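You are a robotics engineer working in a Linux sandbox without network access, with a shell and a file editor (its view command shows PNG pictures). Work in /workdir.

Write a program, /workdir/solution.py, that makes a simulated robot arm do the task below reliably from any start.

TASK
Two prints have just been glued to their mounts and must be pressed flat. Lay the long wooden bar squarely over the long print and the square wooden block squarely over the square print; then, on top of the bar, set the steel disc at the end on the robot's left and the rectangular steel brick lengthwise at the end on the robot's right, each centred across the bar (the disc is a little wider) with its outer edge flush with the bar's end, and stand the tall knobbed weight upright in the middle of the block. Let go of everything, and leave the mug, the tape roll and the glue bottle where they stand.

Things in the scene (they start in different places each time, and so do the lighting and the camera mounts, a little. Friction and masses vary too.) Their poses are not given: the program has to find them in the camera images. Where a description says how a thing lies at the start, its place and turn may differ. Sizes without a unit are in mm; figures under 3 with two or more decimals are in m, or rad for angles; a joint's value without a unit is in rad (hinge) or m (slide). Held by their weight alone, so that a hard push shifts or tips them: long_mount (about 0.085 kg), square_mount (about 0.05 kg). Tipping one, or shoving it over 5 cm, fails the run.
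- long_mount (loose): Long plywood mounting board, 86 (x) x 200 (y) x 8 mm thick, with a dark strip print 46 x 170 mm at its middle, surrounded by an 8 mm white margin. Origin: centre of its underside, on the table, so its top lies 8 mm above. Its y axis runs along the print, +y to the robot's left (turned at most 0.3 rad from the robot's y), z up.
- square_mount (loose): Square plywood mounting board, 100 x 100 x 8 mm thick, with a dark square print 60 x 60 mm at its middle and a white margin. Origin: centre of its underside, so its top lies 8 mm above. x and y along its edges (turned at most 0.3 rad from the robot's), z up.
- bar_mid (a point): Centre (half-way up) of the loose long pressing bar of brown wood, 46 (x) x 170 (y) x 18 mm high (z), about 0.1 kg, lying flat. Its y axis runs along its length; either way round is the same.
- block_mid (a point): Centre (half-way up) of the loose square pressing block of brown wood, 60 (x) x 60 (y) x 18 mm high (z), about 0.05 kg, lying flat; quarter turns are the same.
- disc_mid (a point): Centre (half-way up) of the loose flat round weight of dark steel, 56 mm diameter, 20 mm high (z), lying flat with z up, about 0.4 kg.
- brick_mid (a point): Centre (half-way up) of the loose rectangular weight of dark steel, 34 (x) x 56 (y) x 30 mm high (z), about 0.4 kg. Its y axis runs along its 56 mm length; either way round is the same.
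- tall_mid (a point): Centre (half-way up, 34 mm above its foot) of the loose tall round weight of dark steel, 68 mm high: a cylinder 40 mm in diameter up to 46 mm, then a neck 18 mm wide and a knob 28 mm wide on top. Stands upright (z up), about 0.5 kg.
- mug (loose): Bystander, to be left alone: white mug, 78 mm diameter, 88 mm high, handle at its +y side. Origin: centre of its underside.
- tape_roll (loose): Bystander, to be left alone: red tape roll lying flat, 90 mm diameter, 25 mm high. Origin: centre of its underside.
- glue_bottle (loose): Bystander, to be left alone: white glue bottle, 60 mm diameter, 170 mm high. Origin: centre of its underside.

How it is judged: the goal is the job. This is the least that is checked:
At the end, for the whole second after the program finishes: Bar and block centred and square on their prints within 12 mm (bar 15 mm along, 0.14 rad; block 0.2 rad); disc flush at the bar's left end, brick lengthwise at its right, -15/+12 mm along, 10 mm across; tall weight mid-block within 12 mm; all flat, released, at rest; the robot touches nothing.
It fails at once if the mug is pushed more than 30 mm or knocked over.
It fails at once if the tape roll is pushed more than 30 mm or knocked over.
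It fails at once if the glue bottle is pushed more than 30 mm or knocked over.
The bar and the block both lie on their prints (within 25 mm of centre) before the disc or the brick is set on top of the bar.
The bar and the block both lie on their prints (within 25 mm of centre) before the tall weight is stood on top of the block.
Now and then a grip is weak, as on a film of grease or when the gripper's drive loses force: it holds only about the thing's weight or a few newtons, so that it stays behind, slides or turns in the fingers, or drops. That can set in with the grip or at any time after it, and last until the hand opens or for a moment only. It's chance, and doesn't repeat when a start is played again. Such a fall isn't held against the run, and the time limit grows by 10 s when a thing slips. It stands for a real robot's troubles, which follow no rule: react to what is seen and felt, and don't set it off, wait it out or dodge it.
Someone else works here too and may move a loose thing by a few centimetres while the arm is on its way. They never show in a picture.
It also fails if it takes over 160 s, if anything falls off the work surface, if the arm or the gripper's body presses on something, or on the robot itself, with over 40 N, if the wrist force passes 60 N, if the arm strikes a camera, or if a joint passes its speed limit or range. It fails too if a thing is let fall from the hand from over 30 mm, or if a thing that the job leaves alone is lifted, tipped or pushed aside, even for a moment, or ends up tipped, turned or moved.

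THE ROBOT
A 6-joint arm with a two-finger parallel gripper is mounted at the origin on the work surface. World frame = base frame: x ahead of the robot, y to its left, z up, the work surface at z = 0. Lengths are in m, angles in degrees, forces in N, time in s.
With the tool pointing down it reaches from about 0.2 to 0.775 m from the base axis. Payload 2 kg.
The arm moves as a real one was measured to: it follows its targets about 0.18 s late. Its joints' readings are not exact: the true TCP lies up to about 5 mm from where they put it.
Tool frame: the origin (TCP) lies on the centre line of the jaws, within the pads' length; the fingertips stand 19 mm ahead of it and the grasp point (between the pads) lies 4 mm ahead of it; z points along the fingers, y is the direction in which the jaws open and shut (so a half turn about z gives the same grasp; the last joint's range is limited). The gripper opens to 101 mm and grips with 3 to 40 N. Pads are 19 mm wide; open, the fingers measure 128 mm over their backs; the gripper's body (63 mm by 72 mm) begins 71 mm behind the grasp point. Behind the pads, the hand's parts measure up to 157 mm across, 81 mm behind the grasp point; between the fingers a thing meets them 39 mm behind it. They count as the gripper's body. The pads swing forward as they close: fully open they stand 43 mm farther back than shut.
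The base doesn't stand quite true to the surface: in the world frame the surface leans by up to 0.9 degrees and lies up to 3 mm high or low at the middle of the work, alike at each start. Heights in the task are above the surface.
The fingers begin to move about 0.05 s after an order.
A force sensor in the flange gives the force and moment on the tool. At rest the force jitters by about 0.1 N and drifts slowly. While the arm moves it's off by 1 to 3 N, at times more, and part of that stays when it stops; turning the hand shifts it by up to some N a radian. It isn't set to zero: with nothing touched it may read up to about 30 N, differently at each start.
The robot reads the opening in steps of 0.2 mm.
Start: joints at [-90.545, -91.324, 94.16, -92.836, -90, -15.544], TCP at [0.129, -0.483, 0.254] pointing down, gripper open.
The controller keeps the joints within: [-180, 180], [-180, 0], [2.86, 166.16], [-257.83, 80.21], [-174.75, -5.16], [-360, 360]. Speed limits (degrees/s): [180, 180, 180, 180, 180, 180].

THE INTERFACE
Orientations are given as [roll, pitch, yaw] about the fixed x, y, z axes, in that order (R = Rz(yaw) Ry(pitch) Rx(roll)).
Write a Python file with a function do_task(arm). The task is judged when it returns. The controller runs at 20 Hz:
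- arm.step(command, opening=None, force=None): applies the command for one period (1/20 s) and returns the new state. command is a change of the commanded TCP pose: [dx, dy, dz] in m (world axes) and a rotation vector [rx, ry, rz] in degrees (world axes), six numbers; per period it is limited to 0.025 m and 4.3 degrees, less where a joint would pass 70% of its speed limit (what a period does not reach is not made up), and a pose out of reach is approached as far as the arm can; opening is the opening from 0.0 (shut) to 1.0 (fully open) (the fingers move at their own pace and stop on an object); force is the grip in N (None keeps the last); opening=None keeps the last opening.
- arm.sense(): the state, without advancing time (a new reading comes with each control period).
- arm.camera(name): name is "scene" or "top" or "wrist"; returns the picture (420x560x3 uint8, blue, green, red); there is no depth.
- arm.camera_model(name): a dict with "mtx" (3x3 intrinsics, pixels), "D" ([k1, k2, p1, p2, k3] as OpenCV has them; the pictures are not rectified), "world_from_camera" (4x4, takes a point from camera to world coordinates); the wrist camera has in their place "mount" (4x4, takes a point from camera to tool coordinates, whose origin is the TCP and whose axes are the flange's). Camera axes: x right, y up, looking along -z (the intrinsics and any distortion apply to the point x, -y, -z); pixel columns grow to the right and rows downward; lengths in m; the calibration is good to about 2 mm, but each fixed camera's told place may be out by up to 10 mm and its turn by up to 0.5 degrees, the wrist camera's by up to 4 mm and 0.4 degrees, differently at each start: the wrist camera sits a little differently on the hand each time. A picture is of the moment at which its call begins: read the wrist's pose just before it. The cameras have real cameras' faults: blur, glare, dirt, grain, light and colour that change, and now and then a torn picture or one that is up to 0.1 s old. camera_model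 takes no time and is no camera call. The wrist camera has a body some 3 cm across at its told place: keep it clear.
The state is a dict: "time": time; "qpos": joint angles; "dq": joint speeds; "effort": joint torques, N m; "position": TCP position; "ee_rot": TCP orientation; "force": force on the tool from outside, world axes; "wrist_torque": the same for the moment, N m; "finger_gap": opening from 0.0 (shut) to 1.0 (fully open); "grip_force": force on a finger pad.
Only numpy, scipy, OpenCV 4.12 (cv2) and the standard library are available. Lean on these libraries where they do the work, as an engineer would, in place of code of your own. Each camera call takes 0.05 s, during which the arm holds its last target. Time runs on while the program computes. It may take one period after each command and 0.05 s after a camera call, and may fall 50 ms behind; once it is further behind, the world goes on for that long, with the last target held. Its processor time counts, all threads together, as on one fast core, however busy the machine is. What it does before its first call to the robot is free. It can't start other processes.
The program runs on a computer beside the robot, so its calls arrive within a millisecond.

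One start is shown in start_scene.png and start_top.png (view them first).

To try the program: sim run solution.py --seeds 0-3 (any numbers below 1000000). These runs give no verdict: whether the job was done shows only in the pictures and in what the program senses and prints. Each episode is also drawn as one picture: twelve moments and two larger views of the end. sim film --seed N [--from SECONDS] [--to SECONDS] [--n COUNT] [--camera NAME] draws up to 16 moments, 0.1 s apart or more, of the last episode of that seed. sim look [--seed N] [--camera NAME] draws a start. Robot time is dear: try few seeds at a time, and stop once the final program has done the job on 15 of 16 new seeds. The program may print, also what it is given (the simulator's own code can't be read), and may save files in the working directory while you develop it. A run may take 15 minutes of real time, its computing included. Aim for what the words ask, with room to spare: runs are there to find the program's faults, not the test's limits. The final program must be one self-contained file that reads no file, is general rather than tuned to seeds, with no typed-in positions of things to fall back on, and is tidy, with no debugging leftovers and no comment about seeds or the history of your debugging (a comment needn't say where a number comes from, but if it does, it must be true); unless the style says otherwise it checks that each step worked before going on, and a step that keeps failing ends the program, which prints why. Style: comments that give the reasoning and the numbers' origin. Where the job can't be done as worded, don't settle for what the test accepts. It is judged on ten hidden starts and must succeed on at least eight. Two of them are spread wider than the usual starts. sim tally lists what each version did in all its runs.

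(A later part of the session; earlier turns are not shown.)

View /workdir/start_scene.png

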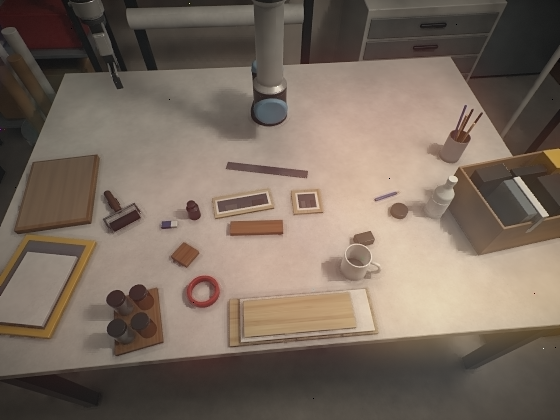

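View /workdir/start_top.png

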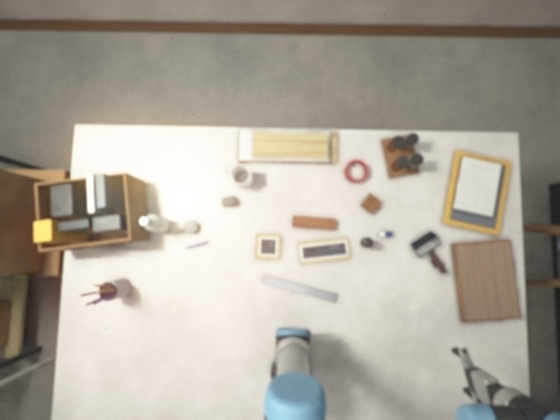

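```bash
cd /workdir; cat > dev/vision.py <<'E'
import math
from dataclasses import dataclass, replace

import cv2
import numpy as np
from scipy.spatial.transform import Rotation

# ---------------------------------------------------------------- calibration

# The surface as the arm reads it: a plane fitted to eight fingertip touches
# (residuals under 0.3 mm; the two points tried at four starts repeated to
# 0.1 mm).  Everything below works in a frame where this plane is z = 0.
SURFACE_Z0, SURFACE_DX, SURFACE_DY = -0.00748, 0.00934, 0.01094

# How far the fingertips stand ahead of the TCP at each gap: 19 mm when shut,
# less the swing measured by touching the surface at these nine gaps.
FULL_GAP = 0.101
TIP_GAPS = FULL_GAP * np.array([0, .2, .35, .46, .6, .7, .8, .9, 1])
TIP_AHEAD = 0.019 - 1e-3 * np.array([0, 1.5, 3.9, 6.4, 10.9, 15.2, 20.9, 28.6, 42.3])


def rigid(rotation=None, shift=(0, 0, 0)):
    matrix = np.eye(4)
    if rotation is not None:
        matrix[:3, :3] = rotation.as_matrix()
    matrix[:3, 3] = shift
    return matrix


def apply(matrix, points):
    return points @ matrix[:3, :3].T + matrix[:3, 3]


def flat_pose(x, y, z, yaw):
    c, s = math.cos(yaw), math.sin(yaw)
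    return np.array([[c, -s, 0, x], [s, c, 0, y], [0, 0, 1, z], [0, 0, 0, 1.]])


def wrap(angle, period=2 * math.pi):
    return (angle + period / 2) % period - period / 2


def tip_ahead(gap):
    return float(np.interp(gap, TIP_GAPS, TIP_AHEAD))


WORLD_FROM_TABLE = rigid(Rotation.from_rotvec([SURFACE_DY, -SURFACE_DX, 0]), (0, 0, SURFACE_Z0))
TABLE_FROM_WORLD = np.linalg.inv(WORLD_FROM_TABLE)
FLIP = np.diag([1., -1, -1, 1])  # half turn about x: tool pointing down, camera axes to OpenCV's


def tool_pose(state):
    return TABLE_FROM_WORLD @ rigid(Rotation.from_euler("xyz", state["ee_rot"], degrees=True),
                                    state["position"])


# --------------------------------------------------------------------- shapes
# A shape's outline(eye) gives, in its own frame, points on the edges seen from
# `eye`, a direction along each edge, a direction out of the shape, and a tone:
# +1 where the inside should be the darker side, -1 the lighter, 0 unknown.

def box_corners(low, high):
    return np.array([(x, y, z) for x in (low[0], high[0]) for y in (low[1], high[1])
                     for z in (low[2], high[2])], float)


class Box:
    """A cuboid; `frames` are (width, length, tone) rectangles drawn on its top."""

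    def __init__(self, width, length, height, tone=1, frames=()):
        self.size = np.array([width, length, height])
        self.height, self.radius, self.tone = height, math.hypot(width, length) / 2, tone
        self.period = math.pi / 2 if width == length else math.pi
        self.parts = [box_corners(self.size * (-.5, -.5, 0), self.size * (.5, .5, 1))]
        axes, middle = np.eye(3), np.array([0, 0, height / 2])
        rows = []

        def edge(centre, along, span, face_a, face_b, drawn_tone=0):
            count = max(1, round(span / 0.012))
            for t in (np.arange(count) + .5) / count - .5:
                rows.append([*(centre + along * span * t), *along, *face_a, *face_b, drawn_tone])

        for k in range(3):
            i, j = (k + 1) % 3, (k + 2) % 3
            for a in (axes[i], -axes[i]):
                for b in (axes[j], -axes[j]):
                    edge(middle + (a + b) * self.size / 2, axes[k], self.size[k], a, b)
        for *sides, drawn_tone in frames:
            for k in (0, 1):
                for a in (axes[k], -axes[k]):
                    edge(2 * middle + a * sides[k] / 2, axes[1 - k], sides[1 - k], a, axes[2], drawn_tone)
        rows = np.array(rows)
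        self.points, self.along, self.face_a, self.face_b = np.split(rows[:, :12], 4, axis=1)
        self.drawn = rows[:, 12]

    def outline(self, eye):
        sight = eye - self.points
        a, b = ((sight * face).sum(1) > 0 for face in (self.face_a, self.face_b))
        # An edge between a seen and a hidden face is part of the silhouette.
        tone = np.where(self.drawn != 0, self.drawn, self.tone * (a != b))
        out = np.where((a & (self.drawn == 0))[:, None], self.face_b, self.face_a)
        seen = a | b
        return self.points[seen], self.along[seen], out[seen], tone[seen]


class Turned:
    """A stack of (radius, bottom, top) cylinders; `bore` is the radius of a hole in its top."""

    def __init__(self, *cylinders, tone=1, bore=None):
        self.cylinders, self.tone, self.bore = cylinders, tone, bore
        self.height, self.radius, self.period = cylinders[-1][2], cylinders[0][0], 0
        self.size = np.array([2 * self.radius, 2 * self.radius, self.height])
        turn = (np.arange(20) + .5) * math.pi / 10
        self.spokes = np.c_[np.cos(turn), np.sin(turn), 0 * turn]
        self.parts = [np.vstack([self.spokes * r + (0, 0, z) for z in ends]) for r, *ends in cylinders]

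    def outline(self, eye):
        up, spokes = np.array([0, 0, 1.]), self.spokes
        round_ = spokes[:, [1, 0, 2]] * (-1, 1, 0)
        rows = []
        for r, bottom, top in self.cylinders:
            wall = spokes @ eye > r
            for z, cap in ((bottom, eye[2] < bottom), (top, eye[2] > top)):
                out = np.where(wall[:, None], up if z == top else -up, spokes)
                rows.append(np.c_[spokes * r + up * z, round_, out, self.tone * (wall != cap)][wall | cap])
            distance = math.hypot(eye[0], eye[1])
            if distance > r:
                count = max(1, round((top - bottom) / 0.012))
                for side in (-1, 1):
                    turn = math.atan2(eye[1], eye[0]) + side * math.acos(r / distance)
                    c, s = math.cos(turn), math.sin(turn)
                    rows.append([[r * c, r * s, bottom + (top - bottom) * (i + .5) / count,
                                  0, 0, 1, c, s, 0, self.tone] for i in range(count)])
        if self.bore:
            rows.append(np.c_[spokes * self.bore + up * self.height, round_, spokes, np.zeros(len(spokes))])
        rows = np.vstack(rows)
        if len(self.cylinders) > 1:
            rows = rows[~self.hides(rows[:, :3], eye)]
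        return rows[:, :3], rows[:, 3:6], rows[:, 6:9], rows[:, 9]

    def hides(self, points, eye):
        """Whether the sight line to each point passes through one of the cylinders."""
        sight = eye - points
        nearest = -(points[:, :2] * sight[:, :2]).sum(1) / ((sight[:, :2] ** 2).sum(1) + 1e-12)
        hidden = np.zeros(len(points), bool)
        for r, bottom, top in self.cylinders:
            a, b = ((z - points[:, 2]) / (sight[:, 2] + 1e-12) for z in (bottom, top))
            enter, leave = np.maximum(np.minimum(a, b), 1e-4), np.maximum(a, b)
            closest = points[:, :2] + sight[:, :2] * np.clip(nearest, enter, leave)[:, None]
            hidden |= (leave > enter) & (np.hypot(*closest.T) < 0.95 * r)
        return hidden


# Sizes from the task; those it leaves out (square margin, knob height, bores,
# bottle neck) are read off the pictures.
SHAPES = {
    "long_mount": Box(.086, .200, .008, tone=0, frames=[(.046, .170, 1), (.062, .186, -1)]),
    "square_mount": Box(.100, .100, .008, tone=0, frames=[(.060, .060, 1), (.076, .076, -1)]),
    "bar": Box(.046, .170, .018),
    "block": Box(.060, .060, .018),
    "disc": Turned((.028, 0, .020)),
    "brick": Box(.034, .056, .030),
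    "tall": Turned((.020, 0, .046), (.009, .046, .056), (.014, .056, .068)),
    "tape": Turned((.045, 0, .025), bore=.034),
    "mug": Turned((.039, 0, .088), tone=0, bore=.035),
    "bottle": Turned((.030, 0, .110), (.013, .135, .170), tone=0),
}
MOUNTS = ("long_mount", "square_mount")


@dataclass(frozen=True)
class Thing:
    """A shape resting with its underside at height z; `score` is how well pictures bore it out."""
    name: str
    x: float
    y: float
    yaw: float = 0.
    z: float = 0.
    score: float = 0.

    @property
    def shape(self):
        return SHAPES[self.name]

    @property
    def xy(self):
        return np.array([self.x, self.y])

    @property
    def top(self):
        return self.z + self.shape.height

    @property
    def pose(self):
        return flat_pose(self.x, self.y, self.z, self.yaw)

    def parts(self):
        return [apply(self.pose, part) for part in self.shape.parts]

    def covers(self, points, margin=0.):
        """Whether each (x, y) lies within `margin` of the footprint."""
        local = (np.atleast_2d(points) - self.xy) @ self.pose[:2, :2]
        if isinstance(self.shape, Turned):
            return np.hypot(*local.T) < self.shape.radius + margin
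        return (np.abs(local) < self.shape.size[:2] / 2 + margin).all(1)


def hand_boxes(gap):
    """The hand as (low, high) boxes in the tool frame: fingers, links, body, camera, wrist.

    Sizes are the task's: a finger is (128 - 101) / 2 mm thick, and the links
    stand (157 - 101) / 2 mm outside the pads' faces.
    """
    tip, half = tip_ahead(gap), gap / 2
    boxes = []
    for side in (-1, 1):
        for depth, outer, behind, ahead in ((.010, .0135, .032, 0), (.013, .021, .045, .028)):
            low, high = sorted((side * half, side * (half + outer)))
            boxes.append(((-depth, low, tip - behind), (depth, high, tip - ahead)))
    boxes.append(((-.017, -half - .028, -.100), (.017, half + .028, min(tip - .040, -.035))))
    boxes.append(((-.036, -.036, -.125), (.036, .036, -.067)))
    boxes.append(((-.040, -.040, -.230), (.040, .040, -.125)))
    boxes.append(((0, -.018, -.230), (.104, .030, -.132)))
    boxes.append(((-.060, -.060, -.400), (.060, .060, -.230)))
    return np.array(boxes)


# --------------------------------------------------------------------- vision

class Camera:
    def __init__(self, name, model):
        self.name, self.K = name, np.array(model["mtx"], float)
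        self.maps = cv2.initUndistortRectifyMap(self.K, np.array(model["D"], float), None, self.K,
                                                (560, 420), cv2.CV_32FC1)
        self.on_hand = "mount" in model
        self.told = (model["mount"] if self.on_hand else TABLE_FROM_WORLD @ model["world_from_camera"]) @ FLIP
        # Correction to the told pose (shift, rotation vector, in camera axes)
        # and its spread: a little over half the task's bounds.
        self.fix = np.zeros(6)
        self.spread = np.repeat([.0025, .004] if self.on_hand else [.006, .005], 3)


class View:
    """The edges in a burst of pictures taken at rest, and what the hand hides in them."""

    def __init__(self, camera, frames, state):
        self.camera, self.tool = camera, tool_pose(state)
        self.gap = state["finger_gap"] * FULL_GAP
        self.aim()
        # Dropping each pixel's extremes removes a torn frame; the mean lowers the grain.
        stack = np.array(frames)
        image = (stack.sum(0, dtype=np.float32) - stack.max(0) - stack.min(0)) / (len(frames) - 2)
        image = cv2.remap(image, *camera.maps, cv2.INTER_CUBIC, borderMode=cv2.BORDER_REPLICATE)
        level = np.percentile(image[::8, ::8], 75)
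        # In an underexposed picture dark things merge with their shadows.
        self.murky = level < 45
        self.image = cv2.GaussianBlur(image, (0, 0), 1.0 if self.murky else 0.5)
        # Slopes are relative to the local brightness, so exposure and banding drop out.
        light = cv2.blur(cv2.dilate(self.image.mean(2), np.ones((9, 9))), (15, 15)) + 0.25 * level + 2
        gx, gy = (cv2.Sobel(self.image, cv2.CV_32F, *order, scale=1 / 8) / light[..., None]
                  for order in ((1, 0), (0, 1)))
        self.gx, self.gy = gx, gy
        mean = lambda channels: cv2.transform(channels, np.full((1, 3), 1 / 3))
        xx, yy, xy = mean(gx * gx), mean(gy * gy), mean(gx * gy)
        energy = xx + yy + 1e-9
        ridge = cv2.Canny((gx * 1e4).astype(np.int16), (gy * 1e4).astype(np.int16), 80, 160, L2gradient=True) > 0
        weight = ridge * energy / (energy + FAINT_EDGE ** 2)
        # Doubled angle (edge direction regardless of sign), then the direction towards the lighter side.
        self.edges = cv2.merge([weight * c for c in ((xx - yy) / energy, 2 * xy / energy,
                                                     mean(gx) / np.sqrt(energy), mean(gy) / np.sqrt(energy))])
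        self.blurred = {}

    def aim(self):
        camera = self.camera
        told = self.tool @ camera.told if camera.on_hand else camera.told
        self.extrinsic = rigid(Rotation.from_rotvec(camera.fix[3:]), camera.fix[:3]) @ np.linalg.inv(told)
        self.P = camera.K @ self.extrinsic[:3]
        self.eye = np.linalg.inv(self.extrinsic)[:3, 3]

    def project(self, points):
        h = points @ self.P[:, :3].T + self.P[:, 3]
        return h[..., :2] / np.maximum(h[..., 2:], 1e-3)

    def pixel_size(self, thing):
        return max(apply(self.extrinsic, np.array([thing.x, thing.y, thing.top]))[2], .05) / self.camera.K[0, 0]

    def field(self, sigma):
        """The edge map blurred by about `sigma` pixels, scaled so that a clear edge peaks at 1."""
        sigma = 2 ** (max(0, round(2 * math.log2(sigma))) / 2)
        if sigma not in self.blurred:
            self.blurred[sigma] = cv2.GaussianBlur(self.edges, (0, 0), sigma).reshape(-1, 4) * (2.5 * sigma)
        return self.blurred[sigma]

    def clear_mask(self, things=()):
        """1 where neither the hand nor one of `things` is in the way, nor the border."""
        mask = np.zeros((420, 560), np.uint8)
        mask[3:-3, 3:-3] = 1
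        boxes = hand_boxes(self.gap)[:-3 if self.camera.on_hand else None]  # the rest is behind the lens
        parts = [apply(self.tool, box_corners(low - .002, high + .002)) for low, high in boxes]
        for part in parts + [part for thing in things for part in thing.parts()]:
            if apply(self.extrinsic, part)[:, 2].min() > .01:
                hull = cv2.convexHull(np.rint(self.project(part)).astype(np.int32))
                cv2.fillConvexPoly(mask, hull, 0)
                cv2.polylines(mask, [hull], True, 0, 2)
        return mask

    def mask_for(self, thing, others):
        """As clear_mask, with those of `others` that stand on or before `thing`."""
        reach = lambda t: np.linalg.norm(t.xy - self.eye[:2])
        return self.clear_mask([t for t in others if t.name != thing.name and t.top > thing.z + .009
                                and (t.z > thing.z + .004 or reach(t) < reach(thing))])

    def outline(self, thing):
        """The thing's edge points: in space, in the picture, their outward normals and tones."""
        pose = thing.pose
        points, along, out, tone = thing.shape.outline((self.eye - pose[:3, 3]) @ pose[:3, :3])
        points, along, out = apply(pose, np.array([points, points + 1e-3 * along, points + 1e-3 * out]))
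        pixels, along, out = self.project(np.array([points, along, out]))
        normals = (along - pixels)[:, ::-1] * (1, -1)
        normals /= np.hypot(*normals.T)[:, None] + 1e-9
        normals *= np.sign((normals * (out - pixels)).sum(1))[:, None]
        return points, pixels, normals, tone

    def trust(self, thing):
        if self.camera.name == "top":  # coarse and out of focus
            return .3
        if self.murky and thing.name not in MOUNTS:
            return .3
        return 1. if self.camera.on_hand else 1.5


FAINT_EDGE = 0.035  # relative slope per pixel at which an edge counts half


def pixel_index(pixels):
    """Flat index of each pixel; those off the picture land on its border, which masks leave out."""
    return (np.clip(pixels[..., 1] + .5, 0, 419).astype(np.int32) * 560
            + np.clip(pixels[..., 0] + .5, 0, 559).astype(np.int32))


def support(thing, views, masks, shifts=np.zeros((1, 2)), slack=.001):
    """How well the edges bear out `thing` at each (dx, dy) shift, and how much of it is in sight.

    About 1 for a clear match and 0 for bare table or clutter; `slack` is the
    misplacement that is forgiven.  Sight is counted in whole views.
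    """
    total, sight = np.zeros(len(shifts)), np.zeros(len(shifts))
    for view, mask in zip(views, masks):
        points, _, normals, tone = view.outline(thing)
        P = view.P.astype(np.float32)
        h = ((points.astype(np.float32) @ P[:, :3].T + P[:, 3]).T[:, None]
             + (shifts.astype(np.float32) @ P[:, :2].T).T[..., None])
        index = pixel_index(np.moveaxis(h[:2] / np.maximum(h[2], 1e-3), 0, -1))
        seen = mask.take(index)
        nx, ny = normals.T
        share = 0.4 * np.abs(tone)
        pattern = np.c_[(1 - share) * (nx * nx - ny * ny), (1 - share) * 2 * nx * ny, .4 * tone * nx, .4 * tone * ny]
        field = view.field(slack / view.pixel_size(thing))
        match = np.einsum("smc,mc->sm", field.take(index, axis=0), pattern.astype(np.float32))
        weight = view.trust(thing) / len(points)
        total += weight * (np.minimum(match, 1) * seen).sum(1)
        sight += weight * seen.sum(1)
    return total / (sight + .3), sight


def edge_offsets(view, thing, mask, reach):
    """For each edge point, how far along its normal the picture's edge lies, and the Jacobians.

    Returns offsets in pixels, weights, and the offsets' derivatives by the
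    thing's (x, y, yaw) and by the camera's correction.
    """
    points, pixels, normals, tone = view.outline(thing)
    count, seen = len(points), mask.take(pixel_index(pixels)) > 0
    if seen.sum() < 6:
        return None
    points, pixels, normals, tone = points[seen], pixels[seen], normals[seen], tone[seen]
    size = view.pixel_size(thing)
    window = max(reach / size, 1.2)
    steps = np.arange(-math.ceil(4 * window), math.ceil(4 * window) + 1) / 2
    probes = (pixels[:, None] + normals[:, None] * steps[:, None]).astype(np.float32)
    slope = sum(cv2.remap(g, probes, None, cv2.INTER_CUBIC) * normals[:, k, None, None]
                for k, g in enumerate((view.gx, view.gy)))
    strength = np.sqrt((slope ** 2).mean(2)) * np.where(slope.sum(2) * tone[:, None] < 0, .3, 1)
    left, mid, right = strength[:, :-2], strength[:, 1:-1], strength[:, 2:]
    merit = (mid > left) * (mid >= right) * mid / (mid + 2 * FAINT_EDGE) * np.exp(-.5 * (steps[1:-1] / window) ** 2)
    best = np.arange(len(points)), merit.argmax(1)
    left, mid, right = left[best], mid[best], right[best]
    offsets = steps[1:-1][best[1]] + .25 * np.clip((right - left) / (2 * mid - left - right + 1e-9), -1, 1)
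    weights = (merit[best] > 0) * mid ** 2 / (mid ** 2 + FAINT_EDGE ** 2) / (1 + (offsets / (.6 * window)) ** 2) ** 2
    # Errors along an outline are correlated, so a view counts as ten points,
    # each good to 0.3 pixels and 1 mm.
    weights = weights * view.trust(thing) * 10 / count / (.3 ** 2 + (.001 / size) ** 2)

    local = apply(view.extrinsic, points)
    by_point = np.c_[normals, -(normals * local[:, :2]).sum(1) / local[:, 2]] * view.camera.K[0, 0] / local[:, 2:]
    by_shift = by_point @ view.extrinsic[:3, :2]
    arm = points[:, :2] - thing.xy
    by_yaw = (by_shift[:, 1] * arm[:, 0] - by_shift[:, 0] * arm[:, 1]) * bool(thing.shape.period)
    return offsets, weights, np.c_[by_shift, by_yaw], np.c_[by_point, np.cross(local, by_point)]


def fit(things, views, masks, cameras=(), reaches=(.005, .004, .003, .002, .002)):
    """Gauss-Newton fit of the things' poses, and of `cameras`' corrections, to the edges.

    masks[i][j] is thing i's clear mask in view j; each round looks for edges
    within the next of `reaches`.
    """
    things, cameras = list(things), list(cameras)
    first = 3 * len(things)
    for reach in reaches:
        # Damping keeps a pose in place along any direction that no edge pins down.
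        prior = np.concatenate([[.005, .005, .1]] * len(things) + [c.spread for c in cameras]) ** -2.
        normal = np.diag(prior)
        pull = -prior * np.concatenate([np.zeros(first)] + [c.fix for c in cameras])
        for i, thing in enumerate(things):
            for view, mask in zip(views, masks[i]):
                found = edge_offsets(view, thing, mask, reach)
                if found is None:
                    continue
                offsets, weights, jacobian, by_camera = found
                columns = np.arange(3) + 3 * i
                if view.camera in cameras:
                    columns = np.r_[columns, np.arange(6) + first + 6 * cameras.index(view.camera)]
                    jacobian = np.c_[jacobian, by_camera]
                normal[np.ix_(columns, columns)] += jacobian.T * weights @ jacobian
                pull[columns] += jacobian.T @ (weights * offsets)
        step = np.linalg.solve(normal, pull)
        things = [replace(t, x=t.x + dx, y=t.y + dy, yaw=t.yaw + turn)
                  for t, (dx, dy, turn) in zip(things, step[:first].reshape(-1, 3))]
        for camera, change in zip(cameras, step[first:].reshape(-1, 6)):
            camera.fix = camera.fix + change
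        if cameras:
            for view in views:
                view.aim()
    return [replace(t, score=support(t, views, m)[0][0]) for t, m in zip(things, masks)]


def grid(low, high, step):
    return np.stack(np.meshgrid(*(np.arange(a, b + 1e-6, step) for a, b in zip(low, high)), indexing="ij"),
                    -1).reshape(-1, 2)


def search(seed, places, views, others=(), count=4, turn=math.pi):
    """The best few poses of a thing like `seed` among (x, y) `places`, within `turn` of its yaw.

    `others` are known things: they hide it, and it cannot stand inside them.
    """
    shape = seed.shape
    others = [t for t in others if t.name != seed.name]
    for other in others:
        if other.top > seed.z + .004 and other.z < seed.top - .004:
            places = places[~other.covers(places, shape.size[:2].min() / 2 - .006)]
    yaws = [seed.yaw]
    if shape.period:  # in steps that move the corners by 10 mm
        span = min(2 * turn, shape.period)
        steps = math.ceil(span * shape.radius / .010) | 1
        yaws = seed.yaw + (np.arange(steps) - steps // 2) * span / steps
    # The outline changes little within a 150 mm tile, so it is worked out once for each.
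    rough = []
    tiles = np.floor((places - places.min(0, initial=9)) / .150) @ (1, 100)
    for tile in np.unique(tiles):
        spots = places[tiles == tile]
        centre = spots.mean(0)
        here = replace(seed, x=centre[0], y=centre[1])
        near = [v for v in views if (np.abs(v.project(np.r_[centre, seed.z]) - (280, 210)) < (340, 270)).all()]
        masks = [v.mask_for(here, others) for v in near]
        scores = np.array([support(replace(here, yaw=yaw), near, masks, spots - centre, .003)[0] for yaw in yaws])
        rough.append(np.c_[spots, np.take(yaws, scores.argmax(0)), scores.max(0)])
    rough, found = np.vstack(rough + [np.zeros((0, 4))]), []
    while len(rough) and len(found) < count:
        x, y, yaw, _ = rough[rough[:, 3].argmax()]
        rough = rough[np.hypot(rough[:, 0] - x, rough[:, 1] - y) > .012]
        thing = replace(seed, x=x, y=y, yaw=yaw)
        found += fit([thing], views, [[v.mask_for(thing, others) for v in views]])
    return sorted(found, key=lambda t: -t.score)


def around(thing, reach, step=.005):
    return grid(thing.xy - reach, thing.xy + reach, step)


def work_area():
    """Places ahead of the robot that the hand can reach from above, and a rim for bystanders."""
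    places = grid((.20, -.66), (.86, .66), .007)
    reach = np.hypot(*places.T)
    return places[(reach > .26) & (reach < .88)]


def register(views):
    """Correct the cameras' told poses with the mounts, bar and tape; returns those four.

    The hand's camera is the link to the robot.  A fixed camera may put things
    20 mm off, too far for the edge fit, so it is first shifted by the median
    disagreement.
    """
    scene = [v for v in views if v.camera.name == "scene"]
    hand = [v for v in views if v.camera.on_hand]
    rough = []
    for name in (*MOUNTS, "bar", "tape"):
        turn = .5 if name in MOUNTS else math.pi  # the mounts are turned by 0.3 rad at most
        rough.append(search(Thing(name, 0, 0), work_area(), scene, rough, turn=turn)[0])
    marks = [search(t, around(t, .025), hand, count=2, turn=.05)[0] for t in rough]
    for view in views:
        if not view.camera.on_hand:
            apart = [search(t, around(t, .025), [view], count=2, turn=.05)[0].xy - t.xy for t in marks]
            view.camera.fix[:3] += view.extrinsic[:3, :2] @ np.median(apart, axis=0)
            view.aim()
    return adjust(marks, views, (.006, .006, .004, .004, .003, .002))


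def adjust(things, views, reaches=(.003, .002, .002)):
    cameras = list(dict.fromkeys(v.camera for v in views))
    return fit(things, views, [[v.mask_for(t, things) for v in views] for t in things], cameras, reaches)


def find_all(views):
    things = register(views)
    sharp = [v for v in views if v.camera.name != "top"]
    for names in (("mug", "bottle"), ("block", "disc", "brick", "tall")):
        options = [t for name in names for t in search(Thing(name, 0, 0), work_area(), sharp, things, count=6)]
        DEBUG.extend(options)
        # The best match claims its place first, so no two names go to one object.
        for option in sorted(options, key=lambda t: -t.score):
            if not any(t.name == option.name or t.covers(option.xy, .010)[0] for t in things):
                things.append(option)
    return adjust(things, views)
DEBUG=[]
E
cat > dev/tv.py <<'E'
import sys,pickle,time,itertools; sys.path.insert(0,'dev')
import importlib
V=importlib.import_module(__import__('os').environ.get('M','vision')); import numpy as np,cv2
cv2.setNumThreads(1)
np.set_printoptions(precision=1,suppress=True,linewidth=170)
def load(f):
    d=pickle.load(open(f,'rb')); cams={n:V.Camera(n,m) for n,m in d['models'].items()}
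    S=d['shots']; G=[S[:5],S[5:8]]+[S[i:i+3] for i in range(8,23,3)]
    return cams,[V.View(cams[g[0][0]],[s[2] for s in g],g[0][1]) for g in G]
def draw(v,things,k=2):
    im=(np.clip(v.image/np.percentile(v.image,97),0,1)**.7*255).astype('uint8'); im[v.clear_mask()==0,1]//=2;im[v.clear_mask()==0,0]|=64
    im=cv2.resize(im,None,fx=k,fy=k,interpolation=cv2.INTER_CUBIC)
    for t in things:
        _,px,n,tone=v.outline(t); m=v.mask_for(t,things).take(V.pixel_index(px))
        for p,a,b,mm in zip(px,n,tone,m):
            if mm: cv2.circle(im,tuple(np.rint(((p+.5)*k-.5)*4).astype(int)),4,(0,255,0) if b==0 else (0,0,255) if b>0 else (255,0,0),-1,shift=2)
    return im
if __name__=='__main__':
  for i in sys.argv[1:]:
    t0=time.process_time(); cams,views=load(f'data/s_{i}.pk'); t1=time.process_time(); V.DEBUG.clear()
    th=V.find_all(views); print('==',i,'murky',views[-1].murky,'t %.2f %.2f'%(t1-t0,time.process_time()-t1),*[(n,c.fix*1e3) for n,c in cams.items()])
    for t in th:
        alt=[o for o in V.DEBUG if o.name==t.name and np.linalg.norm(o.xy-t.xy)>.02]; riv=[o for o in V.DEBUG if o.name!=t.name and np.linalg.norm(o.xy-t.xy)<.03]
        per=[]
        for v in views:
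            m=v.mask_for(t,th); s,g=V.support(t,[v],[m])
            if g[0]/v.trust(t)>.6: per.append('%s%.2f(%+.1f,%+.1f)'%(v.camera.name[0],s[0]*(g[0]+.3)/g[0],*((V.fit([t],[v],[[m]])[0].xy-t.xy)*1e3)))
        print(f'{t.name:12s} {t.x:.3f} {t.y:+.3f} {t.yaw:+.2f} s={t.score:.2f} alt={max([o.score for o in alt]+[0]):.2f} riv={max([o.score for o in riv]+[0]):.2f}',*per)
    ims=[draw(v,th) for v in views]; pickle.dump((th,{n:c.fix for n,c in cams.items()}),open(f'data/r{i}.pk','wb'))
    cv2.imwrite(f'data/o{i}.png',np.vstack([np.hstack([cv2.resize(draw(views[0],th,3)[330:1170,200:1320],(1120,840)),ims[3]]),np.hstack([ims[4],ims[5]])]))
E
export OMP_NUM_THREADS=1 OPENBLAS_NUM_THREADS=1; python3 dev/tv.py 1 7
```

View /workdir/data/o1.png

```text
== 1 murky False t 0.55 19.81 ('scene', array([-3.7, -3.2, -8.7,  2.2, -0.8,  1.9])) ('top', array([ 0.3,  2. ,  1.2, -1.8,  0.5,  4.5])) ('wrist', array([ 0.2, -0.7,  2.6, -1.7, -3. ,  3.5]))
long_mount   0.524 +0.094 -0.25 s=0.65 alt=0.00 riv=0.00 s0.67(-0.0,+0.2) t0.30(-0.2,+2.2) w0.69(+0.5,+2.2) w0.72(-0.0,+0.0) w0.83(-0.1,-1.5)
square_mount 0.447 -0.165 -0.19 s=0.54 alt=0.00 riv=0.00 s0.60(+0.1,+0.3) t0.24(-0.7,+2.4) w0.69(-0.2,-0.0)
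bar          0.651 -0.051 -0.03 s=0.59 alt=0.00 riv=0.00 s0.79(-0.2,-0.1) t0.53(-0.3,-1.3) w0.60(+0.5,+0.2) w0.45(-0.5,+0.1)
tape         0.741 -0.243 +0.00 s=0.54 alt=0.00 riv=0.00 s0.67(+1.1,-0.1) t0.48(-1.7,-0.1) w0.56(-0.2,+0.5) w0.50(-0.1,+0.3)
mug          0.711 +0.208 +0.00 s=0.49 alt=0.13 riv=0.00 s0.57(+0.7,-0.3) t0.25(+3.9,+0.7) w0.59(-0.0,-0.7) w0.47(-0.5,-0.2) w0.52(-0.1,+0.5)
bottle       0.538 +0.493 +0.00 s=0.29 alt=0.21 riv=0.00 s0.30(+0.1,+0.5) t0.14(+3.3,-0.1) w0.41(+0.4,-1.4)
disc         0.458 -0.304 +0.00 s=0.70 alt=0.30 riv=0.25 s0.83(-0.4,-0.0) t0.76(+0.8,+1.5) w0.75(+0.3,-0.0) w0.73(-0.2,-0.0) w0.61(+0.2,-0.0)
block        0.483 -0.439 +0.66 s=0.69 alt=0.43 riv=0.33 s0.87(+0.2,-0.2) t0.61(-1.9,+0.5) w0.48(-0.4,+0.5) w0.78(+0.1,-0.2)
brick        0.497 +0.332 +1.37 s=0.58 alt=0.33 riv=0.26 s0.61(-0.2,-0.0) t0.20(+5.2,-1.7) w0.59(-0.0,+2.2) w0.52(+0.0,-1.8) w0.85(-0.3,+0.1)
tall         0.462 +0.446 +0.00 s=0.38 alt=0.18 riv=0.30 s0.40(-0.6,+1.1) t0.27(+1.4,-1.6) w0.49(-0.3,-1.1)
== 7 murky True t 0.83 15.08 ('scene', array([-3.8,  2.1, -5.7, -3.8, -2.2,  5.8])) ('top', array([ 5.2, -1. , -1.1,  1.2,  4.9, -2.2])) ('wrist', array([-1. ,  1.4,  0.3, -2.3, -0.2,  5.7]))
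long_mount   0.485 -0.236 +0.02 s=0.58 alt=0.00 riv=0.00 s0.56(+0.1,-1.2) t0.24(+1.1,-0.7) w0.80(+0.3,+0.7) w0.74(+0.2,+0.1) w0.61(-0.7,-0.1)
square_mount 0.457 +0.217 +0.30 s=0.51 alt=0.00 riv=0.00 s0.55(+2.4,+1.6) t0.29(-0.9,-1.9) w0.31(+2.9,-0.3) w0.51(-0.5,+2.8) w0.58(+0.0,-1.6) w0.73(-0.1,+0.7)
bar          0.603 +0.033 -0.08 s=0.29 alt=0.00 riv=0.00 s0.39(+0.1,+2.3) t0.12(-5.1,-2.8) w0.36(-0.2,-1.0) w0.37(-0.5,+0.5) w0.14(-0.5,+3.4)
tape         0.683 -0.268 +0.00 s=0.50 alt=0.00 riv=0.00 s0.63(-0.8,-0.6) t0.55(+0.8,+0.5) w0.44(+1.6,+1.2) w0.40(-0.0,-0.2) w0.42(-0.0,+0.5)
mug          0.727 +0.255 +0.00 s=0.49 alt=0.21 riv=0.18 s0.63(+0.9,-0.6) t0.25(+2.9,+2.2) w0.42(-1.3,+0.5)
bottle       0.538 +0.498 +0.00 s=0.35 alt=0.21 riv=0.17 s0.47(+0.1,-0.1) t0.27(-3.1,+2.0) w0.18(-2.3,-2.1)
disc         0.375 +0.445 +0.00 s=0.57 alt=0.34 riv=0.24 s0.76(+0.0,+0.1) t0.77(-0.8,-1.9) w0.22(-1.7,-2.6)
brick        0.395 -0.407 +0.22 s=0.49 alt=0.42 riv=0.42 s0.69(-0.1,-0.0) t0.37(-1.9,-3.6) w0.28(+1.3,-0.9) w0.53(+0.0,-1.0) w0.27(+2.2,+0.6)
block        0.610 +0.293 +0.43 s=0.45 alt=0.42 riv=0.00 s0.77(-0.0,+0.1) t0.63(-0.6,-0.1) w0.14(-1.2,-0.9) w0.12(-3.4,-2.1) w0.11(-0.9,+0.1)
tall         0.500 -0.458 +0.00 s=0.37 alt=0.22 riv=0.42 s0.47(-0.0,+0.0) t0.33(-0.9,-0.0) w0.27(-0.3,-0.7) w0.31(+1.7,+0.5)
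```

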